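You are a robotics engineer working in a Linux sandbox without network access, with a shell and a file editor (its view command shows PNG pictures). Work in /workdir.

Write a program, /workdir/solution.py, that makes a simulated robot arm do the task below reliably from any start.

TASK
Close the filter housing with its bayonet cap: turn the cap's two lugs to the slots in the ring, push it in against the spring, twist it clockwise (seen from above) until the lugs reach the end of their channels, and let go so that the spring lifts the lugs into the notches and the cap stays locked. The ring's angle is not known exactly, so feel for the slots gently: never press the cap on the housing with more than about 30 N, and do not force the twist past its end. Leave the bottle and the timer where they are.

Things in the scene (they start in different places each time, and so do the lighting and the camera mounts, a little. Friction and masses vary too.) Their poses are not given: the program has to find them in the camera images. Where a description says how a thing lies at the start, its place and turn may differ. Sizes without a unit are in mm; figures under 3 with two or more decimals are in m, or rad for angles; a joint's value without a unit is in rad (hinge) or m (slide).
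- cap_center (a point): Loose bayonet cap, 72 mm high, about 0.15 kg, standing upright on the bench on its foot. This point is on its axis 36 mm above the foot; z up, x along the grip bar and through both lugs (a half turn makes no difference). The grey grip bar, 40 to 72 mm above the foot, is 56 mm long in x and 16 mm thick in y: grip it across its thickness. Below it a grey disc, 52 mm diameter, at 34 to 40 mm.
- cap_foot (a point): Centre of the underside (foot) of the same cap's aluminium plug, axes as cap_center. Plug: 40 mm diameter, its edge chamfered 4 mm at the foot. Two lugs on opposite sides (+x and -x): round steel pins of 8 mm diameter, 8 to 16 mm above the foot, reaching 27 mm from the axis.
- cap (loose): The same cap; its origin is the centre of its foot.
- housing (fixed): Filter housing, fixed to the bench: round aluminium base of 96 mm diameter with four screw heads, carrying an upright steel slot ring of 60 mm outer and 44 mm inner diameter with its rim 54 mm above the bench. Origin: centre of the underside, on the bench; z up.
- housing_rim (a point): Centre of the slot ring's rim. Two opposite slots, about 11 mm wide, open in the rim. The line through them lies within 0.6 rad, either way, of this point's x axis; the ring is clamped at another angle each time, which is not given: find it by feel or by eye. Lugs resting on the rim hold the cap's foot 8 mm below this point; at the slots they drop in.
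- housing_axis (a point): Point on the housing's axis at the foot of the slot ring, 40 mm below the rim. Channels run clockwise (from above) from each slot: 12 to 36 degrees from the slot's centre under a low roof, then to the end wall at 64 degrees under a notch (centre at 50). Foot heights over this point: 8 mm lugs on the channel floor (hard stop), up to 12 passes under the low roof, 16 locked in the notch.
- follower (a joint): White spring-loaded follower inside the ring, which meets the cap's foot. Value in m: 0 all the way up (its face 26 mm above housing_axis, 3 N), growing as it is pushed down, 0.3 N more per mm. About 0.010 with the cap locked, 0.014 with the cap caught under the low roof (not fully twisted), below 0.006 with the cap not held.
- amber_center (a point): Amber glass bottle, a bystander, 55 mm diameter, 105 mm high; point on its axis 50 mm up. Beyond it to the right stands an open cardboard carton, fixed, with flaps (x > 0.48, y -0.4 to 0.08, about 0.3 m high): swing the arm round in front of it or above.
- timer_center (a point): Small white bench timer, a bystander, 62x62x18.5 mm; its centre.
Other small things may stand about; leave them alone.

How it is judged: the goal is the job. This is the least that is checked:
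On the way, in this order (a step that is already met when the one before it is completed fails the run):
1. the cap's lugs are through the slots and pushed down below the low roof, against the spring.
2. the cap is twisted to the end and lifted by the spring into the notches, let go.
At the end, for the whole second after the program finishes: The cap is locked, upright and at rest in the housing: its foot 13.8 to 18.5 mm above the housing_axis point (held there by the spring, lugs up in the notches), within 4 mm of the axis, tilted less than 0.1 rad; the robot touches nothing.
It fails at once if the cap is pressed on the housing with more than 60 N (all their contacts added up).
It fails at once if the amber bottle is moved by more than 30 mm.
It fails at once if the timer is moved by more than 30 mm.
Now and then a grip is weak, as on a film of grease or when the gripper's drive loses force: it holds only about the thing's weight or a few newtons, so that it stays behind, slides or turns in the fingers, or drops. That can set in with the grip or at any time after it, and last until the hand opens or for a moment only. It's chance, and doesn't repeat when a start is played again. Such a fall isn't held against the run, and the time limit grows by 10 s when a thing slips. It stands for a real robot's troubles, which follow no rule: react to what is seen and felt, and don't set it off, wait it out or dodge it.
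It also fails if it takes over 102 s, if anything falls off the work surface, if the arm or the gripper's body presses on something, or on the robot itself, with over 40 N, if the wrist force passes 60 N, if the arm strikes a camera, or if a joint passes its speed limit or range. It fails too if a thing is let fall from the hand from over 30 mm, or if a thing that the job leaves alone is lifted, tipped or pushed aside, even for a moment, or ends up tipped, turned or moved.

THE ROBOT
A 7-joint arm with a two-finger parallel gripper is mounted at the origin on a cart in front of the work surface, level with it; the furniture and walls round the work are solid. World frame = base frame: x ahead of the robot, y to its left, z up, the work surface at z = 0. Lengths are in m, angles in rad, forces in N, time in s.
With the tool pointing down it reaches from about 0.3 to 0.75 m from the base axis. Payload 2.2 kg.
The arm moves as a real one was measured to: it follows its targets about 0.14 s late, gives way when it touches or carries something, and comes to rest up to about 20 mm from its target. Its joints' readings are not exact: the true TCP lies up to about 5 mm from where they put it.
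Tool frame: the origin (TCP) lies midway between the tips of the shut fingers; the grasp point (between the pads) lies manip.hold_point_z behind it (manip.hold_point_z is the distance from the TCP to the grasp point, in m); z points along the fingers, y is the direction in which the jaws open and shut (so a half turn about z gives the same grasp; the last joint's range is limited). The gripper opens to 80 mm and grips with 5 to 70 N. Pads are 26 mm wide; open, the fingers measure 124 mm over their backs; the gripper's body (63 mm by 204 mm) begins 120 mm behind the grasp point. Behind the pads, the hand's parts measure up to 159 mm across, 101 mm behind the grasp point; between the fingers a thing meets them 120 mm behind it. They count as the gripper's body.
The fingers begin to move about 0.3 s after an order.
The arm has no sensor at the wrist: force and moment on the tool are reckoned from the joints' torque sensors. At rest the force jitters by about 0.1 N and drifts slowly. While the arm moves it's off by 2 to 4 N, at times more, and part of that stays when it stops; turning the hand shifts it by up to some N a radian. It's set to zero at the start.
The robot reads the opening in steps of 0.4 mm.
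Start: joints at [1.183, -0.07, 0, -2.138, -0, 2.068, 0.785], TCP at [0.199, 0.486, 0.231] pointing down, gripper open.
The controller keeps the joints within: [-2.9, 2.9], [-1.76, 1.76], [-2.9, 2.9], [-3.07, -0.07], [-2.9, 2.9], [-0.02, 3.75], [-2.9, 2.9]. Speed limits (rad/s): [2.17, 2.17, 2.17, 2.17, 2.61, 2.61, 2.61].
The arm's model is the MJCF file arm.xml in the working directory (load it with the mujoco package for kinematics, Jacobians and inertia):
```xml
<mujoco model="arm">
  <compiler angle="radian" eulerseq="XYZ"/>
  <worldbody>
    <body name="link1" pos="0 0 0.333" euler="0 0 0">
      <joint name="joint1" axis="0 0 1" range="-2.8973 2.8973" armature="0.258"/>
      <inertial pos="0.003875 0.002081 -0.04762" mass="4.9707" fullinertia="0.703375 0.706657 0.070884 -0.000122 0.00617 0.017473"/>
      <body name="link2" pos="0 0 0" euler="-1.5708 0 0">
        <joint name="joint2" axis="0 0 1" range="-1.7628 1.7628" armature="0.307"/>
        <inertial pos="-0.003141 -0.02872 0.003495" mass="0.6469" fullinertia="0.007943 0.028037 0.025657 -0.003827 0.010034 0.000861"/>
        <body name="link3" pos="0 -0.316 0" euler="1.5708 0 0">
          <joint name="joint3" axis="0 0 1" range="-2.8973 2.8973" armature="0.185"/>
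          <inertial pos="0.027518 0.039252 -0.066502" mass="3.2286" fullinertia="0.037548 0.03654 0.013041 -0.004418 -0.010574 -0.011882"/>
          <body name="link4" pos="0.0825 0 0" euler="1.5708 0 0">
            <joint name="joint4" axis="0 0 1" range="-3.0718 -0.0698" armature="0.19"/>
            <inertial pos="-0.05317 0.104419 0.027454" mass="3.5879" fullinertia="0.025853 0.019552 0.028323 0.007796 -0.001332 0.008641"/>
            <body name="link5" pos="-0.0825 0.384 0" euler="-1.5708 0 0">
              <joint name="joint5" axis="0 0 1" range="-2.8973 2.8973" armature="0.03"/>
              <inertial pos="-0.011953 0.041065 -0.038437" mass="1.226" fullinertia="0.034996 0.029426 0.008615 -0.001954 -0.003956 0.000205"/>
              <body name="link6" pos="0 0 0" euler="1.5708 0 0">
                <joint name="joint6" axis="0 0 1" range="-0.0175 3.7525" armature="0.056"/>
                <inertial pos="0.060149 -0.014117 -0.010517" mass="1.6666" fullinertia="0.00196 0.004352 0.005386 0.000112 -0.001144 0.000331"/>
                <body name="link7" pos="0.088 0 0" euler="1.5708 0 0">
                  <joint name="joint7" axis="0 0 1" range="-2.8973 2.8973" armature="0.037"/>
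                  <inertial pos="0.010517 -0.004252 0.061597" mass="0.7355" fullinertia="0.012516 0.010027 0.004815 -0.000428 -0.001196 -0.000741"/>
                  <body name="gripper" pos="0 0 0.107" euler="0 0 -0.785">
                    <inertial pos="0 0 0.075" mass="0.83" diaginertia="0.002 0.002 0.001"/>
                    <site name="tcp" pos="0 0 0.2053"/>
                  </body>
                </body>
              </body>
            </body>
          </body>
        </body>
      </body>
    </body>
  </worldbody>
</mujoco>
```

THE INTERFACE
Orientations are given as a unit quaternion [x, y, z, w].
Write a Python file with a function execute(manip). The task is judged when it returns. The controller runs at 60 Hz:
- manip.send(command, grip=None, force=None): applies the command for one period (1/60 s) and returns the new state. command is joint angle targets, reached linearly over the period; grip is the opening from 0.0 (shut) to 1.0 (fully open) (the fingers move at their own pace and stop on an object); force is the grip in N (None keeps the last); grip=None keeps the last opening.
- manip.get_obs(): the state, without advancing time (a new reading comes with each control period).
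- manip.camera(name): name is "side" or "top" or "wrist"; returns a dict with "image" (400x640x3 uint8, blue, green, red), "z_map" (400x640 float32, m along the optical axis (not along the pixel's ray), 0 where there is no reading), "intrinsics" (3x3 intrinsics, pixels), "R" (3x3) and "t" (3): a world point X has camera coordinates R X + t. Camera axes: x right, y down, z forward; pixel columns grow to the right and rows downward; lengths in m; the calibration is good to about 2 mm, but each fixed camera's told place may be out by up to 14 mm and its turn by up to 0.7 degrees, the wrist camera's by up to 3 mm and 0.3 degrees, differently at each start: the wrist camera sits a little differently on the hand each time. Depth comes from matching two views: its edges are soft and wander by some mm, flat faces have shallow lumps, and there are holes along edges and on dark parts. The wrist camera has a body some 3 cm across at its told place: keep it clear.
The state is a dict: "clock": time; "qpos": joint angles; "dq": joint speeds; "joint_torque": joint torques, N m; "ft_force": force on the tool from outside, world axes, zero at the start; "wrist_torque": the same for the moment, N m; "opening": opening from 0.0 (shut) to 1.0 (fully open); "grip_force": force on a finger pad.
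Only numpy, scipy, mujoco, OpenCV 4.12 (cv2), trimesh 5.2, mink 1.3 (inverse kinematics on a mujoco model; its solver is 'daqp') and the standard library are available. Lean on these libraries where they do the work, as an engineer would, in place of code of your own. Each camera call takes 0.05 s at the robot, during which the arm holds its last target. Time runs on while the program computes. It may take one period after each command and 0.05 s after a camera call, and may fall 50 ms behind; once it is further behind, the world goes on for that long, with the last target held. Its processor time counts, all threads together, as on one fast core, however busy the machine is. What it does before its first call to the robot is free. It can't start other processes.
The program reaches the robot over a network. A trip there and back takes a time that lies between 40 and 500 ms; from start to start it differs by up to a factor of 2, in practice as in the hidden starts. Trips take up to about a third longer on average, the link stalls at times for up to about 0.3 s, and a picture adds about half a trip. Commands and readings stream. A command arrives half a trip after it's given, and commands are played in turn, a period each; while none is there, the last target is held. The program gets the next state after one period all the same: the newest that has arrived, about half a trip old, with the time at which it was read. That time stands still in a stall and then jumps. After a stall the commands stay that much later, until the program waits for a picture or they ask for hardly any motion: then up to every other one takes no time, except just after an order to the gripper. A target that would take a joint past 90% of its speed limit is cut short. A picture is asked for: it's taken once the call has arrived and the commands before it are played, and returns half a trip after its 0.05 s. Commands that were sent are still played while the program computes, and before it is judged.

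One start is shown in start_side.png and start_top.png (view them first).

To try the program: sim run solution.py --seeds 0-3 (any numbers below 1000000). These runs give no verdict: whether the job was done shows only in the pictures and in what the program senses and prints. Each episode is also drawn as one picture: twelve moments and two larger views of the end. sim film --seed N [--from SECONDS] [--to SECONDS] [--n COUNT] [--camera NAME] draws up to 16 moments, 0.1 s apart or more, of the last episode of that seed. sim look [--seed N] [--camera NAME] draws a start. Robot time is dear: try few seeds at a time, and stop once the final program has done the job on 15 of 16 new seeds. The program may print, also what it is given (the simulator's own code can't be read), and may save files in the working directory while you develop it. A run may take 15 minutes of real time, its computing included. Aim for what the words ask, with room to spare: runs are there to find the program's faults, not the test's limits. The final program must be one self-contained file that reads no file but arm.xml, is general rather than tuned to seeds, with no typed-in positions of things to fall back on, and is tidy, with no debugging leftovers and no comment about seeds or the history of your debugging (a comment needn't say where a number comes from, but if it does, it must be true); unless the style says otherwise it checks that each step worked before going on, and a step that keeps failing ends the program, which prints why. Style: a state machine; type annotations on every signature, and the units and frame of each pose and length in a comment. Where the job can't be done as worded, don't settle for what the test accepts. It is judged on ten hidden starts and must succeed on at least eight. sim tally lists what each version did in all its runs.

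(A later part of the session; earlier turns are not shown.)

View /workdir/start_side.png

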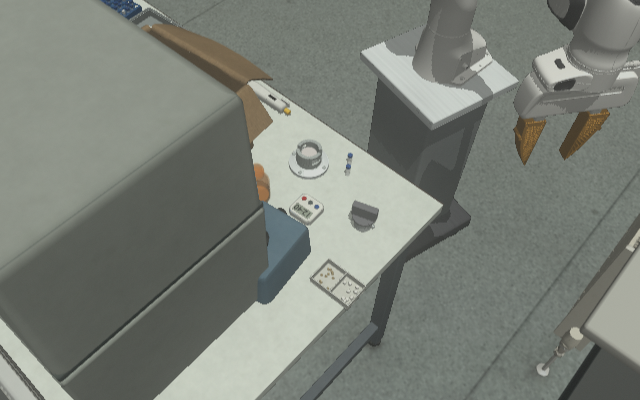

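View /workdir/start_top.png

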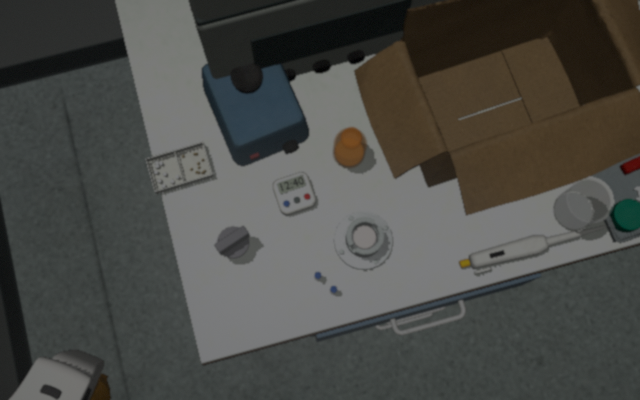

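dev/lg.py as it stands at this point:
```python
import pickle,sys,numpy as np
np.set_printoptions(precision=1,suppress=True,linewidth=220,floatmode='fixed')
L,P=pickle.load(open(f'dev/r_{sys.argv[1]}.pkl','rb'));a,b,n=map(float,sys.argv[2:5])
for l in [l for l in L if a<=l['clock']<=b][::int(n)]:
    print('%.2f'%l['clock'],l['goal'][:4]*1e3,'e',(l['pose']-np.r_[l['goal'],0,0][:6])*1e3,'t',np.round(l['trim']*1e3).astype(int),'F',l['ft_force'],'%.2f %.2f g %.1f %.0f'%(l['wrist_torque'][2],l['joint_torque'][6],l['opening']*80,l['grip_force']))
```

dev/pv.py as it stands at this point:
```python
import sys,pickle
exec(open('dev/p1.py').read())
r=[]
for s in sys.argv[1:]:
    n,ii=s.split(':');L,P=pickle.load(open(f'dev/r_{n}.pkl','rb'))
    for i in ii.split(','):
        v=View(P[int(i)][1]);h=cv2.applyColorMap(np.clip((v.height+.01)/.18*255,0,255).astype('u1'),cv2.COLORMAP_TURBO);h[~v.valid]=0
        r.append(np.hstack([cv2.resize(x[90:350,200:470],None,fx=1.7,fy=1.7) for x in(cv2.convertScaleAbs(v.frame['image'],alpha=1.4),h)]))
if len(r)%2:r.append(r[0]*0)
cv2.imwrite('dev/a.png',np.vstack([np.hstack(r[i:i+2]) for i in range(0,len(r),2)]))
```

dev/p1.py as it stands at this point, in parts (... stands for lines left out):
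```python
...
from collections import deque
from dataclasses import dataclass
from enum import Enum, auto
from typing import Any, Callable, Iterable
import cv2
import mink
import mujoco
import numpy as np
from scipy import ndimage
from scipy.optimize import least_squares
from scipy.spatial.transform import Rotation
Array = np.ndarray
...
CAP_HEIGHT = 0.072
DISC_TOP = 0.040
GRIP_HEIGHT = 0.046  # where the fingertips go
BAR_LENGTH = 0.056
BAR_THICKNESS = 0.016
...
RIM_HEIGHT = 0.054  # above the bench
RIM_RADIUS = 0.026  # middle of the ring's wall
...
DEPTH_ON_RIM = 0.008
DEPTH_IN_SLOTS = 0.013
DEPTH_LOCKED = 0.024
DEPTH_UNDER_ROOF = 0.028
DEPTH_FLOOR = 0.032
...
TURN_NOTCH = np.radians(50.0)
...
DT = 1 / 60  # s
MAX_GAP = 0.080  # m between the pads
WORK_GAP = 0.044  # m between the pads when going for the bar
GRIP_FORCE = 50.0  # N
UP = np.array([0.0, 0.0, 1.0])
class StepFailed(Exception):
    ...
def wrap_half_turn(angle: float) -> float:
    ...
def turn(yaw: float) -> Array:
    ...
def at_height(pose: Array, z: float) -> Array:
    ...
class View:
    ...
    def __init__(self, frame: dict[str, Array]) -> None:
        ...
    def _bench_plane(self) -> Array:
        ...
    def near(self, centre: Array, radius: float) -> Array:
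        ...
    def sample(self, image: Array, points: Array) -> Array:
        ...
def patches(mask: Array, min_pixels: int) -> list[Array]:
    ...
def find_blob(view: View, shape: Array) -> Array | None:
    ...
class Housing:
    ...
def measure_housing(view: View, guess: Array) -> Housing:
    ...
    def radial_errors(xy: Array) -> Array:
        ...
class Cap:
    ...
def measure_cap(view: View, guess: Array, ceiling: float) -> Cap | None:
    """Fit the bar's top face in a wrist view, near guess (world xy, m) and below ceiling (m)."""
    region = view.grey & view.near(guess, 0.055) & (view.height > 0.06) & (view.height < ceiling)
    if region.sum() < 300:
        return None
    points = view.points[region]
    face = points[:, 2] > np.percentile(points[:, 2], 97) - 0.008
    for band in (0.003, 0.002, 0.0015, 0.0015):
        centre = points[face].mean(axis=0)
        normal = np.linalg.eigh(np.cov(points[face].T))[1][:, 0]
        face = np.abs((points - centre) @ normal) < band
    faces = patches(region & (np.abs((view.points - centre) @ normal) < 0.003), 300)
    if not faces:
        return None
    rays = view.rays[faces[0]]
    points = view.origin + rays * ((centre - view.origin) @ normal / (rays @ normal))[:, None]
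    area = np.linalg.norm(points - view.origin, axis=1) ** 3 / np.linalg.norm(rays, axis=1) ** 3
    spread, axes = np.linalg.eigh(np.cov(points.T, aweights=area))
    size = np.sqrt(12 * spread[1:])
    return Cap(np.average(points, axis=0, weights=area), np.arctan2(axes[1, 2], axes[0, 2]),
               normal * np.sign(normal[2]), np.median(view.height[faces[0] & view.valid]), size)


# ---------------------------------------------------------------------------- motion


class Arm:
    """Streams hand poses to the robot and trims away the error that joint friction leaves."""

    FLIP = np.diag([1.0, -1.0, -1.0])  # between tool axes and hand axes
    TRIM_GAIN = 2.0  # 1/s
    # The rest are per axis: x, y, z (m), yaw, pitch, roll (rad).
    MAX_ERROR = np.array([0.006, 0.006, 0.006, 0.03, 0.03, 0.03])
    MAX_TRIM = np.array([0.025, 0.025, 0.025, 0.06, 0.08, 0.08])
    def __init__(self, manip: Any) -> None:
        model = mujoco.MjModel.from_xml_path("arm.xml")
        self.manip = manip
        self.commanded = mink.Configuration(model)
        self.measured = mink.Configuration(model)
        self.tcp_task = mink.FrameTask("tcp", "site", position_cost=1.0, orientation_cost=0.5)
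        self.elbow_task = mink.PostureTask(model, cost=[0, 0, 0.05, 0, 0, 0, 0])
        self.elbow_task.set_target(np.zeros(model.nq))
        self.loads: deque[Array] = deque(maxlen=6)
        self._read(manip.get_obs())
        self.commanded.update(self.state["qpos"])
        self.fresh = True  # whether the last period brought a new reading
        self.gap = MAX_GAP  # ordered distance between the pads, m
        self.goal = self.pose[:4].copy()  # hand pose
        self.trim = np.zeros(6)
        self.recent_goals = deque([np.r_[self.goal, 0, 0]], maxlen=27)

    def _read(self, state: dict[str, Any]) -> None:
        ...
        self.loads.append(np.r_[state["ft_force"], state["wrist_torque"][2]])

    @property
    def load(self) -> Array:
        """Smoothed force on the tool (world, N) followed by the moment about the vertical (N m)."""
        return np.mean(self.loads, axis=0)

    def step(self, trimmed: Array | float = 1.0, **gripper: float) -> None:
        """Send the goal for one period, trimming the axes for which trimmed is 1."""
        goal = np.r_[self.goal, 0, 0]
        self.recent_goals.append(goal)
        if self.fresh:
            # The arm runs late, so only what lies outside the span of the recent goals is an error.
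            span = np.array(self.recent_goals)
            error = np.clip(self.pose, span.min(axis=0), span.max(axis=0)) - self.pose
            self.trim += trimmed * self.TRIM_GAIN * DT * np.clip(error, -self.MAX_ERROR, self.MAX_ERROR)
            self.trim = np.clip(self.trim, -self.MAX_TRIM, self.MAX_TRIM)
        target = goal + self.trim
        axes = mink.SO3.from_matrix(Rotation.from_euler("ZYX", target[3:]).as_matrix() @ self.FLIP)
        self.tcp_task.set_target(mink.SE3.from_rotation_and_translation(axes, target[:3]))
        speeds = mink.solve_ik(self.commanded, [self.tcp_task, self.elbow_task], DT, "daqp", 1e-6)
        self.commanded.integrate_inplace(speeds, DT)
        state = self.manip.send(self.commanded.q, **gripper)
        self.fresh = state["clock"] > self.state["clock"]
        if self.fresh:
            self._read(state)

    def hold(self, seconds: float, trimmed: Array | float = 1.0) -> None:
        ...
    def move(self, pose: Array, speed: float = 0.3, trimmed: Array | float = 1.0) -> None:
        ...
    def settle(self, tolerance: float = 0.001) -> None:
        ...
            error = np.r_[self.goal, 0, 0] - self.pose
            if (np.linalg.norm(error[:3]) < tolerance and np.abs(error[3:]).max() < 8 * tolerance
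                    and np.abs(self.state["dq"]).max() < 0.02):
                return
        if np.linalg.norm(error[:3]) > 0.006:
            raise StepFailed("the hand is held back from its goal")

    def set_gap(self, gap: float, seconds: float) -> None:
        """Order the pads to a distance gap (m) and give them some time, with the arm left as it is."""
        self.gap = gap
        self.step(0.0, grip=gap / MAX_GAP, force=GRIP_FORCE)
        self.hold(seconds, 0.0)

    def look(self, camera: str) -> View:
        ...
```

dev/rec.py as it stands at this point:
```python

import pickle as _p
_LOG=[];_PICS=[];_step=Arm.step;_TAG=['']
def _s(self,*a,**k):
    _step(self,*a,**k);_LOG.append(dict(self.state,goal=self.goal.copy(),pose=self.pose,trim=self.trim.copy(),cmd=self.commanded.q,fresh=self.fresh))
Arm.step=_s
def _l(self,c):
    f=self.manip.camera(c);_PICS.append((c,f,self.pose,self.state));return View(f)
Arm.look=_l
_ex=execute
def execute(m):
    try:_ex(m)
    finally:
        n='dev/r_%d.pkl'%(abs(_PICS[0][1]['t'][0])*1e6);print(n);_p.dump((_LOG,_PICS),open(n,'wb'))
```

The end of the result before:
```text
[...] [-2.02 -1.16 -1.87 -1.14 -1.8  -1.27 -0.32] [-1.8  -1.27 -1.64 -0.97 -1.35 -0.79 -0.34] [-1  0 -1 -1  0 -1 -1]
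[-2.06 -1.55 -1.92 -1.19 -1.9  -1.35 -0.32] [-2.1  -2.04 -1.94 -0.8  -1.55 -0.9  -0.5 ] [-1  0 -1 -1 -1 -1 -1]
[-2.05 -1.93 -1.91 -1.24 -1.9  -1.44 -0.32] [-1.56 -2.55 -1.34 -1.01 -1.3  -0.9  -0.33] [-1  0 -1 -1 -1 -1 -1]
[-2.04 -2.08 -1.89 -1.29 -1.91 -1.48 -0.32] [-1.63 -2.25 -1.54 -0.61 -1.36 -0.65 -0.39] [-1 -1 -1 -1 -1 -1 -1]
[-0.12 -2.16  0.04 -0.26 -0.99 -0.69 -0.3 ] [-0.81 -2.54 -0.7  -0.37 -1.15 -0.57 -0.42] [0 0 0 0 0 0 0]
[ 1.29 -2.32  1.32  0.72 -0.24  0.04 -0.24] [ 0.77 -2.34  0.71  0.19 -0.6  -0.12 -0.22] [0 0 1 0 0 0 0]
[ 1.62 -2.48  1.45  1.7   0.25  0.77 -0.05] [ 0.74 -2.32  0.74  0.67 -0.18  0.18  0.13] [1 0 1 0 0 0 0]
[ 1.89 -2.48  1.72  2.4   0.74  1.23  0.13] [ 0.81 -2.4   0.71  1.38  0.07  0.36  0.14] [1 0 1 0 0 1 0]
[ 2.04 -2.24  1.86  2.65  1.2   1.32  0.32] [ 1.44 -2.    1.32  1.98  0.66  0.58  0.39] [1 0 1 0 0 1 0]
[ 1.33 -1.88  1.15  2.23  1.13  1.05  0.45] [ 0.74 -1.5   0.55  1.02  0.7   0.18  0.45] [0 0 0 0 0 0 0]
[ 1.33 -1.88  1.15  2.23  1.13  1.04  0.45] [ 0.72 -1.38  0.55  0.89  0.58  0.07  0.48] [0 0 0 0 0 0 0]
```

```bash
cd /workdir; python - <<'E'
s=open('dev/p1.py').read()
a=s.index('    region = view.grey & view.near(guess, 0.055)');b=s.index('    for band in (0.003, 0.002')
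s=s[:a]+'''    region = view.grey & view.near(guess, 0.055) & (view.height > 0.06) & (view.height < ceiling)
    solid = [ndimage.binary_erosion(patch, iterations=4) for patch in patches(region, 300)]
    points = view.points[np.any(solid, axis=0) & region]
    if len(points) < 300:
        return None
    face = points[:, 2] > np.sort(points[:, 2])[-150] - 0.006
'''+s[b:]
a=s.index('    def step(self');b=s.index('    def set_gap')
s=s[:a]+'''    def _jacobian(self, point: Array) -> Array:
        """6x7 Jacobian, in world axes, of the hand's point that is planned to be at point (world, m)."""
        model, jacobian = self.planned.model, np.zeros((6, 7))
        mujoco.mj_jac(model, self.planned.data, jacobian[:3], jacobian[3:], point, model.body("gripper").id)
        return jacobian

    def _lead(self) -> Array:
        """Joint offsets (rad) that make the servo's springs supply the friction and the push."""
        flange = self._jacobian(self.planned.data.body("gripper").xpos)
        tcp = self._jacobian(self.planned.data.site("tcp").xpos)
        stiffness = self.JOINT_STIFFNESS + flange.T @ self.FLANGE_STIFFNESS @ flange
        return np.linalg.solve(stiffness, self.FRICTION * self.sliding + self.SAG - self.push * tcp[2])

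    def step(self, trimmed: Array | float = 1.0, **gripper: float) -> None:
        """Send the goal for one period, trimming the axes for which trimmed is 1."""
        target = np.r_[self.goal, 0, 0] + self.trim
        axes = mink.SO3.from_matrix(Rotation.from_euler("ZYX", target[3:]).as_matrix() @ self.FLIP)
        self.tcp_task.set_target(mink.SE3.from_rotation_and_translation(axes, target[:3]))
        speeds = mink.solve_ik(self.planned, [self.tcp_task, self.elbow_task], DT, "daqp", 1e-6)
        self.planned.integrate_inplace(speeds, DT)

        # The arm runs late, so only what lies outside the span of the recent goals is an error.
        self.recent_goals.append(np.r_[self.goal, 0, 0])
        span = np.array(self.recent_goals)
        error = np.clip(self.pose, span.min(axis=0), span.max(axis=0)) - self.pose
        error = self.fresh * trimmed * np.clip(error, -self.MAX_ERROR, self.MAX_ERROR)
        self.trim = np.clip(self.trim + self.TRIM_GAIN * DT * error, -self.MAX_TRIM, self.MAX_TRIM)
        self.sliding = np.clip(self.sliding + speeds * DT / self.REVERSAL, -1, 1)

        state = self.manip.send(self.planned.q + self._lead(), **gripper)
        self.fresh = state["clock"] > self.state["clock"]
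        if self.fresh:
            self._read(state)

    def hold(self, seconds: float, trimmed: Array | float = 1.0) -> None:
        """Keep the goal for a while."""
        for _ in range(round(seconds / DT)):
            self.step(trimmed)

    def move(self, pose: Array, speed: float = 0.3, trimmed: Array | float = 0.0) -> None:
        """Go straight to a hand pose, smoothly, at no more than speed (m/s)."""
        start, change = self.goal.copy(), pose - self.goal
        distance = np.linalg.norm(change[:3])
        seconds = max(np.pi / 2 * distance / speed, 1.1 * abs(change[3]), 2.5 * np.sqrt(distance))
        for phase in np.linspace(0, np.pi, int(seconds / DT) + 2)[1:]:
            self.goal = start + change * (1 - np.cos(phase)) / 2
            self.step(trimmed)

    def arrive(self) -> None:
        """Wait for the arm to catch up with its commands and stop."""
        still = 0
        for _ in range(round(2.0 / DT)):
            self.step(0.0)
            still = still + self.fresh if np.abs(self.state["dq"]).max() < 0.03 else 0
            if still > 8:
                return

    def settle(self, tolerance: float = 0.001) -> None:
        """Wait until the hand is at rest within tolerance (m) of its goal, or nearly so."""
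        self.arrive()
        for _ in range(round(2.5 / DT)):
            self.step()
            error = np.r_[self.goal, 0, 0] - self.pose
            if (np.linalg.norm(error[:3]) < tolerance and np.abs(error[3:]).max() < 8 * tolerance
                    and np.abs(self.state["dq"]).max() < 0.02):
                return
        if np.linalg.norm(error[:3]) > 0.006:
            raise StepFailed("the hand is held back from its goal")

'''+s[b:]
s=s.replace('self.commanded','self.planned').replace('maxlen=27','maxlen=40').replace('''    TRIM_GAIN = 2.0  # 1/s
''','''    # Approximate model of the servo, used only as feed-forward.
    JOINT_STIFFNESS = np.diag([40.0, 30, 50, 25, 35, 25, 10])  # N m/rad
    FLANGE_STIFFNESS = np.diag([400.0, 400, 400, 15, 15, 15])  # N/m, N m/rad
    FRICTION = np.array([0.95, 1.25, 0.85, 0.8, 0.95, 0.48, 0.31])  # N m, just under breakaway
    SAG = np.array([0.2, -1.4, 0.2, 0.75, 0.0, 0.05, 0.05])  # N m
    REVERSAL = 0.0005  # rad of planned travel over which the friction term builds up
    TRIM_GAIN = 1.5  # 1/s
''').replace('''        self.trim = np.zeros(6)
''','''        self.push = 0.0  # extra downward force, N
        self.trim = np.zeros(6)
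        self.sliding = np.zeros(7)  # each joint's direction of travel, -1 to 1
''')
open('dev/p1.py','w').write(s)
E
sed -i 's/self.commanded/self.planned/' dev/rec.py; cat dev/p1.py dev/e2b.py dev/rec.py > dev/e2.py; sim run dev/e2.py --seeds 6-8; python dev/lg.py 245133 0 35 15;python dev/pv.py 190814:-6,-4,-1 245133:-4,-1 163587:-2
```

View /workdir/dev/a.png

```text
seed 6: ran (26.33 s)
  peaks (forces smoothed over 0.04 s; joint_speed as a share of its limit): {'wrist_N': 2.01, 'joint_speed': 0.5}
  printed:
    3.425 Housing(rim=array([0.4653, 0.0859, 0.0547]), slot_yaw=np.float64(0.0510210636309032))
    5.5917 Housing(rim=array([0.4652, 0.0852, 0.0547]), slot_yaw=np.float64(0.04779199377551065))
    5.5917 Housing(rim=array([0.4652, 0.0851, 0.0547]), slot_yaw=np.float64(0.045959041221162886))
    5.5917 Housing(rim=array([0.4654, 0.085 , 0.0547]), slot_yaw=np.float64(0.04717267871314005))
    8.775 Cap(top=array([0.5334, 0.3289, 0.0728]), yaw=np.float64(-2.9541519974932378), axis=array([ 0.0065, -0.0101,  0.9999]), height=np.float64(0.07165396442145072), size=array([0.0133, 0.0531]))
    11.15 Cap(top=array([0.535 , 0.3287, 0.073 ]), yaw=np.float64(-2.94732977182607), axis=array([0.0068, 0.0017, 1.    ]), height=np.float64(0.07158221512719276), size=array([0.0136, 0.0541]))
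    11.15 Cap(top=array([0.5347, 0.3285, 0.073 ]), yaw=np.float64(-2.948204082309914), axis=array([ 0.0142, -0.0182,  0.9997]), height=np.float64(0.07170980406707556), size=array([0.0135, 0.0544]))
    open 14.5833 44.004968944099375 0.0 [ 0.4851 -2.5372  0.4769  0.271 ] (array([ 0.0002, -0.0004,  0.0252]), array([0.0096, 0.0019, 1.    ]), np.float64(-0.00526007718482413), array([0.0142, 0.0554]))
    shut 16.075 13.595031055900622 49.98938173055649 [ 0.6075 -2.6726  1.3896  0.3371] (array([ 0.0021, -0.0014,  0.0259]), array([0.0094, 0.0015, 1.    ]), np.float64(0.04786751893187979), array([0.0126, 0.0547]))
    up 18.1917 13.595031055900622 49.9879977107048 [ 0.3492 -1.8513 -2.926   0.1982] (array([ 0.0022, -0.0014,  0.0258]), array([ 0.0127, -0.0049,  0.9999]), np.float64(0.05172545953486285), array([0.0126, 0.0544]))
    up 18.1917 13.595031055900622 49.9879977107048 [ 0.3492 -1.8513 -2.926   0.1982] (array([ 0.0019, -0.0014,  0.0258]), array([ 0.0103, -0.0072,  0.9999]), np.float64(0.04532298673250068), array([0.0129, 0.0547]))
    over 21.675 13.595031055900622 49.988009333610535 [ 1.2952 -2.3688 -1.1821  0.4287] (array([ 0.0025, -0.0021,  0.026 ]), array([ 0.012 , -0.0066,  0.9999]), np.float64(0.03980787548945264), array([0.0127, 0.0543]))
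    low 23.8917 13.595031055900622 49.988009333610535 [ 0.4834 -2.9264  0.4785  0.3712] (array([ 0.0024, -0.0014,  0.0259]), array([ 0.0117, -0.0102,  0.9999]), np.float64(0.04986880753714962), array([0.0128, 0.0539]))
    dev/r_163587.pkl
seed 7: ran (27.0 s)
  peaks (forces smoothed over 0.04 s; joint_speed as a share of its limit): {'wrist_N': 2.39, 'joint_speed': 0.61}
  printed:
    2.1417 Housing(rim=array([0.3744, 0.3167, 0.053 ]), slot_yaw=np.float64(2.7001334522352836))
    4.1333 Housing(rim=array([0.3761, 0.3165, 0.0531]), slot_yaw=np.float64(2.718075423167556))
    4.1333 Housing(rim=array([0.3762, 0.3164, 0.053 ]), slot_yaw=np.float64(2.7122788084915563))
    4.1333 Housing(rim=array([0.3762, 0.3164, 0.0531]), slot_yaw=np.float64(2.7223605543595393))
    7.475 Cap(top=array([0.3961, 0.1775, 0.0716]), yaw=np.float64(1.8899188452456555), axis=array([ 0.0363, -0.0004,  0.9993]), height=np.float64(0.07206525900278742), size=array([0.0143, 0.0527]))
    10.8583 Cap(top=array([0.3949, 0.1772, 0.072 ]), yaw=np.float64(1.9144231019501088), axis=array([0.0057, 0.0029, 1.    ]), height=np.float64(0.07222306083772309), size=array([0.0137, 0.055 ]))
    10.8583 Cap(top=array([0.3946, 0.1774, 0.0719]), yaw=np.float64(1.898295788544795), axis=array([0.0046, 0.    , 1.    ]), height=np.float64(0.07215429897523931), size=array([0.0137, 0.0543]))
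    open 14.475 44.004968944099375 0.0 [-1.1607  0.7905  0.5848 -0.007 ] (array([-0.0013,  0.0011,  0.0261]), array([-0.0033, -0.0039,  1.    ]), np.float64(-0.005193241447875696), array([0.0138, 0.0549]))
    shut 15.7583 13.595031055900622 49.99974846839905 [-1.0193  0.3656 -0.046   0.0325] (array([0.0004, 0.0006, 0.026 ]), array([-0.0007,  0.0003,  1.    ]), np.float64(0.042595218320297334), array([0.0126, 0.0548]))
    up 17.7583 13.595031055900622 49.99939978122711 [-0.2595  1.0513 -2.7108 -0.0541] (array([-0.    ,  0.0007,  0.0259]), array([-0.0018,  0.0044,  1.    ]), np.float64(0.03854288457821853), array([0.0126, 0.055 ]))
    up 17.7583 13.595031055900622 49.99939978122711 [-0.2595  1.0513 -2.7108 -0.0541] (array([0.0005, 0.0008, 0.026 ]), array([-0.0022,  0.0004,  1.    ]), np.float64(0.04029523991282802), array([0.0125, 0.0539]))
    over 22.4333 13.9527950310559 30.11958684772253 [-1.0876 -3.0034 -2.4309 -0.1709] (array([0.0006, 0.0008, 0.0259]), array([-0.0025, -0.0009,  1.    ]), np.float64(0.034149114997740426), array([0.0125, 0.0545]))
    low 24.6333 13.9527950310559 30.119532085955143 [-1.3768 -2.1791 -1.2392 -0.1195] (array([0.0007, 0.0006, 0.0259]), array([-0.0019,  0.0062,  1.    ]), np.float64(0.0397178408788843), array([0.0126, 0.0544]))
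    dev/r_190814.pkl
seed 8: ran (28.22 s)
  peaks (forces smoothed over 0.04 s; joint_speed as a share of its limit): {'wrist_N': 2.54, 'joint_speed': 0.55}
  printed:
    3.2167 Housing(rim=array([0.537 , 0.2076, 0.0536]), slot_yaw=np.float64(2.6121560049508257))
    5.2 Housing(rim=array([0.5377, 0.2078, 0.0535]), slot_yaw=np.float64(2.6097800406905955))
    5.2 Housing(rim=array([0.5378, 0.208 , 0.0536]), slot_yaw=np.float64(2.6088643473015356))
    5.2 Housing(rim=array([0.538 , 0.208 , 0.0535]), slot_yaw=np.float64(2.615075497873303))
    8.5167 Cap(top=array([0.3904, 0.238 , 0.0721]), yaw=np.float64(1.7713268578061512), axis=array([ 0.0302, -0.002 ,  0.9995]), height=np.float64(0.07190268415481935), size=array([0.0132, 0.0527]))
    11.9083 Cap(top=array([0.3892, 0.2375, 0.0722]), yaw=np.float64(1.7897120873293), axis=array([-0.0004,  0.0022,  1.    ]), height=np.float64(0.07200549675876139), size=array([0.0134, 0.0541]))
    11.9083 Cap(top=array([0.3892, 0.2373, 0.0722]), yaw=np.float64(1.795554339300038), axis=array([-0.0088, -0.0015,  1.    ]), height=np.float64(0.07192518986095574), size=array([0.0136, 0.0533]))
    open 15.1083 44.004968944099375 0.0 [ 3.3777  0.7053 -0.9086  0.2489] (array([-0.0008,  0.0006,  0.0261]), array([-0.0009,  0.0035,  1.    ]), np.float64(0.0009514478672050242), array([0.0142, 0.0552]))
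    shut 16.375 13.595031055900622 49.998195469379425 [ 3.2495  0.4991 -0.8997  0.2319] (array([0.0001, 0.0009, 0.026 ]), array([-0.0044,  0.0192,  0.9998]), np.float64(0.03718370743825794), array([0.0128, 0.055 ]))
    up 18.9417 13.595031055900622 49.9979442358017 [ 3.1169  0.7772 -3.8686  0.2278] (array([0.0002, 0.0002, 0.0263]), array([-0.0042,  0.0128,  0.9999]), np.float64(0.03763006804055635), array([0.0129, 0.0545]))
    up 18.9417 13.595031055900622 49.9979442358017 [ 3.1169  0.7772 -3.8686  0.2278] (array([-0.0001, -0.0004,  0.0268]), array([-0.0004,  0.0053,  1.    ]), np.float64(0.04767184555922488), array([0.0128, 0.055 ]))
    over 23.6333 13.595031055900622 49.99802738428116 [-0.7926  5.4379 -2.7878 -0.1315] (array([0.0003, 0.0006, 0.0261]), array([-0.0031, -0.0017,  1.    ]), np.float64(0.03901836575914075), array([0.0128, 0.055 ]))
    low 25.7917 13.595031055900622 49.997904896736145 [-0.7308  6.2693 -1.3659 -0.1778] (array([0.0006, 0.0007, 0.0261]), array([-0.0037,  0.0062,  1.    ]), np.float64(0.03858251409614777), array([0.0128, 0.0545]))
    dev/r_245133.pkl
seed 6 drawn, picture: /workdir/pics/film_14_6.png
seed 7 drawn, picture: /workdir/pics/film_14_7.png
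seed 8 drawn, picture: /workdir/pics/film_14_8.png
3 run
0.17 [ 198.4  485.6  230.6 1183.0] e [ 0.0 -0.0 -0.0  0.0  1.1  0.0] t [0 0 0 0 0 0] F [ 0.0 -0.0 -0.0] 0.00 -0.06 g 80.1 0
0.43 [ 207.3  477.3  228.7 1166.9] e [-8.6  7.6  1.8 15.0  1.5  0.0] t [0 0 0 0 0 0] F [ 0.8  1.3 -0.3] -0.04 -0.39 g 80.1 0
0.68 [ 233.0  453.4  223.0 1120.3] e [-25.6  24.0   5.6  44.0   2.2   0.0] t [0 0 0 0 0 0] F [-1.0  1.7 -0.5] -0.11 -0.48 g 72.3 0
0.93 [ 272.8  416.4  214.3 1048.3] e [-38.2  37.9   8.7  70.1   3.1   0.1] t [0 0 0 0 0 0] F [-1.5  2.9 -0.4] -0.22 -0.61 g 47.9 0
1.18 [322.2 370.6 203.5 959.1] e [-45.0  44.7  10.8  85.6   2.6   0.2] t [0 0 0 0 0 0] F [-0.7  2.8 -1.0] -0.21 -0.70 g 44.0 0
1.43 [375.7 320.9 191.8 862.3] e [-48.7  47.3  11.4  93.5   1.6   0.2] t [0 0 0 0 0 0] F [-1.5  2.6 -0.2] -0.23 -0.80 g 44.0 0
1.68 [427.4 272.8 180.5 768.8] e [-47.8  44.0  13.5  90.7  -2.5  -0.4] t [0 0 0 0 0 0] F [-1.1  3.4  1.0] -0.32 -0.75 g 44.0 0
1.93 [471.7 231.8 170.8 688.8] e [-43.1  35.3  11.4  77.5  -4.4  -0.9] t [0 0 0 0 0 0] F [-2.4  3.2 -0.5] -0.32 -0.67 g 44.0 0
2.18 [503.5 202.2 163.8 631.3] e [-32.1  24.0   8.2  55.5  -3.9  -1.0] t [0 0 0 0 0 0] F [-2.3  2.4 -0.9] -0.27 -0.76 g 44.0 0
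2.20 [519.4 187.5 160.3 602.6] e [-45.5  36.4  11.1  79.6  -3.8  -0.9] t [0 0 0 0 0 0] F [-0.6  2.9 -0.1] -0.30 -0.69 g 44.0 0
2.68 [520.8 186.2 160.0 600.0] e [-12.9  11.0   2.4  26.7  -0.9  -0.2] t [0 0 0 0 0 0] F [-2.4  2.6  0.3] -0.16 -0.39 g 44.0 0
2.92 [520.8 186.2 160.0 600.0] e [-1.6 -0.7  1.2  1.5 -2.6 -0.7] t [0 0 0 0 0 0] F [-1.4  2.5 -0.9] -0.27 -0.61 g 44.0 0
3.18 [520.8 186.2 160.0 600.0] e [ 1.1 -2.3 -0.4 -2.2 -1.2 -0.3] t [0 0 0 0 0 0] F [-1.3  2.9  0.2] -0.25 -0.46 g 44.0 0
3.62 [520.7 188.4 155.7 518.3] e [ 1.4 -4.5  4.1 78.4 -1.6 -0.4] t [0 0 0 0 0 0] F [-1.3  2.7 -0.2] -0.24 0.15 g 44.0 0
3.88 [520.5 195.8 141.6 254.1] e [  0.1  -7.3  14.9 243.1  -1.4  -0.2] t [0 0 0 0 0 0] F [-1.7  2.4  0.9] -0.17 0.36 g 44.0 0
4.12 [520.2 205.5 123.1 -93.7] e [ -0.6  -9.5  20.5 350.1  -1.8   0.2] t [0 0 0 0 0 0] F [-1.4  2.8 -0.1] -0.17 0.21 g 44.0 0
4.38 [ 519.9  213.9  107.3 -392.2] e [ -1.1  -7.6  16.1 301.5  -0.2   0.1] t [0 0 0 0 0 0] F [-2.2  4.3  0.8] -0.16 0.15 g 44.0 0
4.63 [ 519.8  217.7  100.1 -527.5] e [ -1.4  -2.8   6.1 142.7   1.0  -1.0] t [0 0 0 0 0 0] F [-0.7  5.5  0.5] -0.21 0.05 g 44.0 0
4.87 [ 519.8  217.7  100.0 -529.4] e [-1.7  0.0 -1.0 23.8  1.6 -2.1] t [0 0 0 0 0 0] F [-0.1  6.0 -0.1] -0.24 0.10 g 44.0 0
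5.12 [ 519.8  217.7  100.0 -529.4] e [-1.5  0.1 -1.3  6.2  1.3 -1.7] t [0 0 0 0 0 0] F [-0.1  5.8  1.2] -0.20 0.14 g 44.0 0
5.95 [ 519.8  217.7  109.9 -529.4] e [ -1.5   0.1 -11.2   4.6   1.3  -1.7] t [0 0 0 0 0 0] F [0.0 5.7 1.3] -0.22 0.19 g 44.0 0
6.19 [ 519.8  217.7  141.8 -529.4] e [ -0.3   0.6 -34.0   4.6   3.3  -4.4] t [0 0 0 0 0 0] F [-0.5  5.4 -2.9] -0.14 0.19 g 44.0 0
6.45 [ 516.0  218.3  150.0 -529.4] e [ 4.8  0.6 -9.0  4.6  1.7 -2.2] t [0 0 0 0 0 0] F [ 1.3  6.5 -1.4] -0.33 0.02 g 44.0 0
6.69 [ 477.6  224.0  150.0 -529.4] e [40.0 -5.0  3.2  3.5 -3.5  4.6] t [0 0 0 0 0 0] F [ 1.2  6.4 -0.5] -0.26 0.25 g 44.0 0
6.95 [ 419.3  232.6  150.0 -529.4] e [64.2 -5.7 -3.0  2.4  4.5 -6.5] t [0 0 0 0 0 0] F [ 1.9  6.5 -0.8] -0.33 0.09 g 44.0 0
7.20 [ 376.5  238.9  150.0 -529.4] e [48.6  0.5 -1.5  4.4  5.6 -9.5] t [0 0 0 0 0 0] F [ 0.6  5.7 -1.1] -0.26 0.06 g 44.0 0
7.45 [ 369.8  239.9  150.0 -529.4] e [ 7.6  3.7  1.9  6.2  2.4 -4.7] t [0 0 0 0 0 0] F [ 0.5  6.5 -0.4] -0.36 0.03 g 44.0 0
7.67 [ 369.8  239.9  150.0 -529.4] e [-3.4  1.2  2.9  6.3 -0.5  1.1] t [0 0 0 0 0 0] F [0.4 7.3 0.7] -0.33 -0.04 g 44.0 0
7.95 [ 369.8  239.9  150.0 -529.4] e [-3.4  1.2  2.5  6.3 -1.0  2.0] t [ 1  0  0 -1  0  0] F [0.5 7.2 0.6] -0.29 0.06 g 44.0 0
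8.20 [ 369.8  239.9  150.0 -529.4] e [-2.1 -0.1  1.8  2.2 -0.8  1.6] t [ 2  0 -1 -3  1 -1] F [-0.0  6.3  0.2] -0.22 0.01 g 44.0 0
8.45 [ 369.8  239.9  150.0 -529.4] e [ 0.7 -1.8  0.1 -4.6  0.2 -0.4] t [ 2  0 -2 -2  1 -1] F [-0.6  6.9  0.2] -0.19 -0.03 g 44.0 0
8.90 [ 370.0  239.9  149.3 -499.8] e [  0.6  -0.6   0.2 -32.0   0.5  -1.0] t [ 2  0 -2 -2  1 -1] F [-0.7  7.1  0.3] -0.21 -0.60 g 44.0 0
9.15 [ 371.2  239.8  146.1 -367.3] e [  -0.4   -0.2    3.1 -127.5    0.4   -0.6] t [ 2  0 -2 -2  1 -1] F [ 0.4  5.8 -0.0] -0.25 -0.74 g 44.0 0
9.40 [ 373.3  239.6  140.7 -140.5] e [  -0.8   -0.5    5.8 -221.4    0.1   -0.1] t [ 2  0 -2 -2  1 -1] F [-0.7  6.1  0.3] -0.25 -0.63 g 44.0 0
9.65 [375.9 239.3 133.5 158.8] e [  -1.4   -0.8    7.2 -295.4   -0.1    0.1] t [ 2  0 -2 -2  1 -1] F [-1.8  5.0  1.6] -0.23 -0.59 g 44.0 0
9.90 [379.0 239.0 125.3 502.3] e [  -1.9   -0.8    8.7 -361.2   -0.3    0.2] t [ 2  0 -2 -2  1 -1] F [-0.9  3.9  1.0] -0.28 -0.66 g 44.0 0
10.16 [382.2 238.7 116.9 857.0] e [  -1.8   -0.9    8.9 -367.4   -1.1    0.1] t [ 2  0 -2 -2  1 -1] F [-1.4  2.4  0.3] -0.20 -0.57 g 44.0 0
10.40 [ 385.2  238.5  108.9 1189.3] e [  -1.6   -1.0    8.5 -359.6   -1.6   -0.4] t [ 2  0 -2 -2  1 -1] F [-1.1  1.4  0.6] -0.15 -0.42 g 44.0 0
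10.66 [ 387.6  238.2  102.3 1467.3] e [  -1.0   -1.0    6.8 -295.7   -1.9   -1.3] t [ 2  0 -2 -2  1 -1] F [-0.4  0.4  1.3] -0.04 -0.32 g 44.0 0
10.91 [ 389.4  238.1   97.5 1664.7] e [  -0.2   -0.9    4.9 -215.6   -1.7   -2.1] t [ 2  0 -2 -2  1 -1] F [1.5 0.4 0.5] 0.09 -0.19 g 44.0 0
11.02 [ 390.3  238.0   95.2 1762.5] e [  -0.1   -0.8    4.8 -216.5   -1.5   -2.3] t [ 2  0 -2 -2  1 -1] F [1.5 1.9 1.7] 0.02 -0.31 g 44.0 0
11.41 [ 390.4  238.0   95.0 1771.3] e [  1.4  -0.6   0.9 -60.8  -0.8  -1.9] t [ 2  0 -2 -2  1 -1] F [ 1.5  0.8 -0.2] 0.07 -0.27 g 44.0 0
11.66 [ 390.4  238.0   95.0 1771.3] e [  1.7  -0.4   0.3 -12.5  -0.9  -2.5] t [ 2  0 -2 -2  1 -1] F [ 2.4 -0.6 -0.1] 0.23 -0.10 g 44.0 0
11.91 [ 390.4  238.0   95.0 1771.3] e [ 1.8 -0.4  0.1 -5.8 -0.9 -2.4] t [ 2  0 -2 -2  1 -1] F [ 2.1 -0.7  0.5] 0.19 -0.21 g 44.0 0
12.52 [ 390.3  237.9   90.6 1773.5] e [ 2.0 -0.3  4.5 -7.1 -0.9 -2.6] t [ 2  0 -2 -2  1 -1] F [ 1.9 -1.1  0.5] 0.18 -0.20 g 44.0 0
12.77 [ 390.0  237.8   78.9 1779.3] e [  2.4  -0.0  12.5 -10.5  -1.5  -4.0] t [ 2  0 -2 -2  1 -1] F [3.2 0.1 0.5] 0.25 -0.18 g 44.0 0
12.99 [ 389.6  237.6   64.2 1786.6] e [  2.3  -0.0  17.2 -12.8  -1.7  -4.7] t [ 2  0 -2 -2  1 -1] F [2.9 0.6 0.6] 0.23 -0.12 g 44.0 0
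13.26 [ 389.4  237.4   51.8 1792.8] e [  2.1  -0.2  13.4 -11.5  -1.4  -3.9] t [ 2  0 -2 -2  1 -1] F [ 3.1  0.1 -0.5] 0.24 -0.14 g 44.0 0
13.52 [ 389.2  237.3   46.2 1795.5] e [ 2.2 -0.1  6.6 -8.7 -0.8 -2.4] t [ 2  0 -2 -2  1 -1] F [ 2.1 -0.7  1.3] 0.17 -0.19 g 44.0 0
13.76 [ 389.2  237.3   46.2 1795.6] e [ 2.2 -0.1  0.2 -5.8 -0.5 -1.5] t [ 2  0 -2 -2  1 -1] F [1.7 1.3 0.8] 0.09 -0.36 g 44.0 0
14.02 [ 389.2  237.3   46.2 1795.6] e [ 2.2 -0.1 -0.7 -5.2 -0.5 -1.3] t [ 2  0 -1 -1  1 -1] F [2.3 1.8 0.4] 0.14 -0.21 g 44.0 0
14.27 [ 389.2  237.3   46.2 1795.6] e [ 2.2 -0.1 -0.7 -4.8 -0.5 -1.4] t [ 1  0 -1  0  1  0] F [2.3 1.8 0.4] 0.11 -0.33 g 44.0 0
14.52 [ 389.2  237.3   46.2 1795.6] e [ 1.5  0.7 -0.7 -2.3 -0.3 -0.8] t [ 0  0 -1  2  1  0] F [ 3.3  1.3 -0.0] 0.23 -0.16 g 44.0 0
14.75 [ 389.2  237.3   46.2 1795.6] e [ 0.9  1.1 -0.5 -0.9 -0.1 -0.2] t [ 0  0 -1  2  1  0] F [ 3.6  0.7 -0.5] 0.27 -0.08 g 44.0 0
15.01 [ 389.2  237.3   46.2 1795.6] e [ 0.6  0.9 -0.2 -0.5 -0.0 -0.0] t [-1  0 -1  3  1  0] F [ 3.2  0.9 -0.9] 0.23 -0.23 g 44.0 0
15.49 [ 389.2  237.3   46.2 1795.6] e [ 0.1  0.6 -0.0 -0.0  0.0  0.1] t [-1 -1 -1  3  1  0] F [ 3.4  0.9 -0.6] 0.23 -0.23 g 44.0 0
15.74 [ 389.2  237.3   46.2 1795.6] e [ 0.1  0.6 -0.0 -0.0  0.0  0.0] t [-1 -1 -1  3  1  0] F [ 3.3  0.9 -0.6] 0.25 -0.28 g 44.0 0
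15.99 [ 389.2  237.3   46.2 1795.6] e [ 0.1  0.5 -0.0 -0.0  0.0  0.0] t [-1 -1 -1  3  1  0] F [ 3.4  0.9 -0.6] 0.25 -0.16 g 24.3 0
16.23 [ 389.2  237.3   46.2 1795.6] e [-0.1  0.4 -0.0  0.1  0.1  0.3] t [-1 -1 -1  3  1  0] F [ 3.3  0.5 -0.9] 0.23 -0.11 g 13.6 50
16.68 [ 389.2  237.3   47.7 1795.6] e [-0.1  0.5 -1.6  0.1  0.1  0.3] t [-1 -1 -1  3  1  0] F [ 3.3  0.6 -0.9] 0.23 -0.18 g 13.6 50
16.94 [ 389.2  237.3   60.9 1795.6] e [ -0.9  -0.0 -14.5   0.1   1.0   3.0] t [-1 -1 -1  3  1  0] F [ 3.2  0.1 -3.0] 0.25 -0.16 g 13.6 50
17.18 [ 389.2  237.3   83.2 1795.6] e [ -1.6  -0.5 -28.2   0.1   3.0   8.8] t [-1 -1 -1  3  1  0] F [ 1.6  0.8 -3.4] 0.12 -0.35 g 13.6 50
17.43 [ 389.2  237.3  107.1 1795.6] e [ -0.8  -0.0 -29.1   0.1   2.8   8.4] t [-1 -1 -1  3  1  0] F [ 2.4  0.7 -3.4] 0.18 -0.19 g 13.6 50
17.60 [ 389.2  237.3  124.7 1795.6] e [ -0.9  -0.1 -29.1   0.1   2.3   7.0] t [-1 -1 -1  3  1  0] F [ 1.5  0.6 -3.8] 0.11 -0.24 g 13.6 50
17.94 [ 389.2  237.3  130.0 1795.6] e [ -1.9  -0.6 -11.2   0.1   1.0   3.0] t [-1 -1 -1  3  1  0] F [ 3.2  0.1 -3.4] 0.26 -0.05 g 13.6 50
18.18 [ 389.2  237.3  130.0 1795.6] e [-2.1 -0.8 -4.3  0.1  1.5  4.6] t [-1 -1 -1  3  1  0] F [ 2.6  1.0 -3.0] 0.17 -0.20 g 13.6 50
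18.43 [ 389.2  237.3  130.0 1795.6] e [-2.0 -0.7 -2.6  0.1  1.3  3.9] t [ 0 -1 -1  3  1  0] F [ 3.7  0.7 -4.2] 0.29 -0.08 g 13.6 50
18.69 [ 389.2  237.3  130.0 1795.6] e [-2.1 -0.8 -2.6  0.1  1.4  4.1] t [ 0  0  0  3  0 -2] F [ 3.7  0.6 -4.0] 0.27 -0.13 g 13.6 50
18.94 [ 389.2  237.3  130.0 1795.6] e [-1.7 -0.7 -2.3  0.1  1.1  3.4] t [ 1  0  1  2  0 -3] F [ 3.1  0.7 -3.9] 0.24 -0.16 g 13.6 50
19.58 [ 392.7  236.6  130.0 1741.6] e [-3.6 -0.3 -1.4 52.6  0.4  1.3] t [ 1  0  1  2  0 -3] F [ 2.0  0.7 -3.5] 0.16 0.57 g 13.6 50
19.83 [ 402.7  234.6  130.0 1584.6] e [-10.7   0.5  -0.3 149.6  -0.2  -0.5] t [ 1  0  1  2  0 -3] F [ 0.5  0.8 -3.4] 0.05 0.44 g 13.6 50
20.08 [ 418.4  231.5  130.0 1339.2] e [-17.3   1.3   0.6 241.5  -0.8  -2.0] t [ 1  0  1  2  0 -3] F [-0.2  1.0 -1.2] -0.03 0.33 g 13.6 50
20.32 [ 438.3  227.6  130.0 1028.2] e [-22.4   2.0   0.6 318.5  -0.3  -2.6] t [ 1  0  1  2  0 -3] F [-1.1  0.5 -1.5] -0.09 0.26 g 13.6 50
20.52 [460.6 223.2 130.0 680.5] e [-29.2   3.1   0.4 424.6   0.2  -3.0] t [ 1  0  1  2  0 -3] F [-1.4  1.2 -2.9] -0.14 0.16 g 13.6 50
20.83 [483.1 218.8 130.0 328.4] e [-30.5   3.4  -1.1 497.6   3.1  -3.1] t [ 1  0  1  2  0 -3] F [-1.7  2.3 -0.6] -0.20 0.36 g 13.6 50
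21.07 [503.8 214.7 130.0   4.6] e [-40.2   5.6  -0.6 586.6   2.9  -3.7] t [ 1  0  1  2  0 -3] F [-2.6  2.9 -2.0] -0.23 0.05 g 13.6 50
21.33 [ 520.8  211.4  130.0 -260.8] e [-34.7   3.7   0.5 504.9   1.1  -4.4] t [ 1  0  1  2  0 -3] F [-2.5  4.6 -2.2] -0.30 0.05 g 13.6 50
21.58 [ 532.5  209.1  130.0 -443.2] e [-25.7   1.9  -0.9 379.6   2.0  -5.7] t [ 1  0  1  2  0 -3] F [-3.3  4.4 -1.6] -0.14 0.17 g 13.6 50
21.83 [ 537.7  208.0  130.0 -525.6] e [-14.8   0.0  -1.7 219.3   2.1  -7.2] t [ 1  0  1  2  0 -3] F [-2.3  6.4 -2.7] -0.18 0.19 g 13.6 50
22.07 [ 538.0  208.0  130.0 -529.4] e [-4.6 -1.7 -2.0 71.9  1.7 -8.2] t [ 1  0  1  2  0 -3] F [-1.4  5.8 -2.2] -0.14 0.30 g 13.6 50
22.32 [ 538.0  208.0  130.0 -529.4] e [-0.2 -2.1 -2.3 13.5  1.9 -8.8] t [ 1  0  1  2  0 -3] F [-1.7  6.6 -2.2] -0.10 0.29 g 13.6 50
22.58 [ 538.0  208.0  130.0 -529.4] e [ 0.0 -2.0 -2.3  6.8  2.4 -8.8] t [ 1  0  1  2  0 -3] F [-1.2  6.7 -2.6] -0.17 0.26 g 13.6 50
22.83 [ 538.0  208.0  130.0 -529.4] e [ 0.0 -1.8 -2.3  5.7  2.7 -8.4] t [ 1  1  2  0 -1  1] F [-1.4  6.3 -2.3] -0.12 0.32 g 13.6 50
23.08 [ 538.0  208.0  130.0 -529.4] e [ 0.6 -1.2 -2.1  3.4  2.1 -5.8] t [ 1  1  3 -2 -2  3] F [-1.8  6.3 -1.6] -0.08 0.25 g 13.6 50
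23.33 [ 538.0  208.0  130.0 -529.4] e [ 0.5  0.6 -1.3  2.4  1.3 -3.4] t [ 1  2  4 -3 -3  5] F [-0.7  6.1 -2.6] -0.18 0.20 g 13.6 50
23.58 [ 538.0  208.0  130.0 -529.4] e [ 0.3  0.9 -0.5  1.5  0.6 -1.6] t [ 1  1  4 -4 -3  6] F [-0.7  5.5 -2.8] -0.15 0.30 g 13.6 50
24.04 [ 538.0  208.0  128.9 -529.4] e [-0.2  0.8  0.9  1.2  0.2 -0.7] t [ 1  1  4 -4 -3  6] F [-0.9  5.4 -2.6] -0.11 0.21 g 13.6 50
24.29 [ 538.0  208.0  125.0 -529.4] e [-0.4  0.7  4.3  1.1 -0.1 -0.2] t [ 1  1  4 -4 -3  6] F [-0.7  5.9 -2.2] -0.16 0.20 g 13.6 50
24.54 [ 538.0  208.0  119.1 -529.4] e [-1.0  0.5  7.1  1.1 -0.6  0.5] t [ 1  1  4 -4 -3  6] F [ 0.1  5.9 -0.6] -0.24 0.10 g 13.6 50
24.79 [ 538.0  208.0  113.1 -529.4] e [-1.1  0.4  7.1  1.1 -0.6  0.5] t [ 1  1  4 -4 -3  6] F [-0.3  5.9 -0.9] -0.18 0.12 g 13.6 50
25.04 [ 538.0  208.0  108.6 -529.4] e [-1.1  0.5  5.2  1.1 -0.3  0.2] t [ 1  1  4 -4 -3  6] F [ 0.5  6.9 -1.0] -0.28 0.03 g 13.6 50
25.27 [ 538.0  208.0  107.0 -529.4] e [-1.0  0.5  2.5  1.1 -0.1 -0.0] t [ 1  1  4 -4 -3  6] F [ 0.3  6.5 -0.5] -0.25 0.04 g 13.6 50
25.53 [ 538.0  208.0  107.0 -529.4] e [-1.1  0.5  0.7  1.1  0.2 -0.4] t [ 1  1  4 -4 -3  6] F [-0.6  6.3 -0.9] -0.18 0.04 g 13.6 50
25.79 [ 538.0  208.0  107.0 -529.4] e [-0.5 -0.7  0.7 -1.2  0.1 -0.3] t [ 1  1  4 -4 -3  6] F [-1.0  6.4 -1.6] -0.15 -0.06 g 13.6 50
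26.23 [ 538.0  208.0  123.8 -529.4] e [ -0.1  -0.9 -15.8  -1.7  -0.3   0.2] t [ 1  1  4 -4 -3  6] F [-0.9  6.3 -1.6] -0.15 -0.18 g 13.6 50
26.50 [ 538.0  208.0  130.0 -529.4] e [  0.2  -0.8 -19.0  -1.7   1.1  -1.5] t [ 1  1  4 -4 -3  6] F [ 0.2  6.9 -3.8] -0.26 -0.16 g 13.6 50
```

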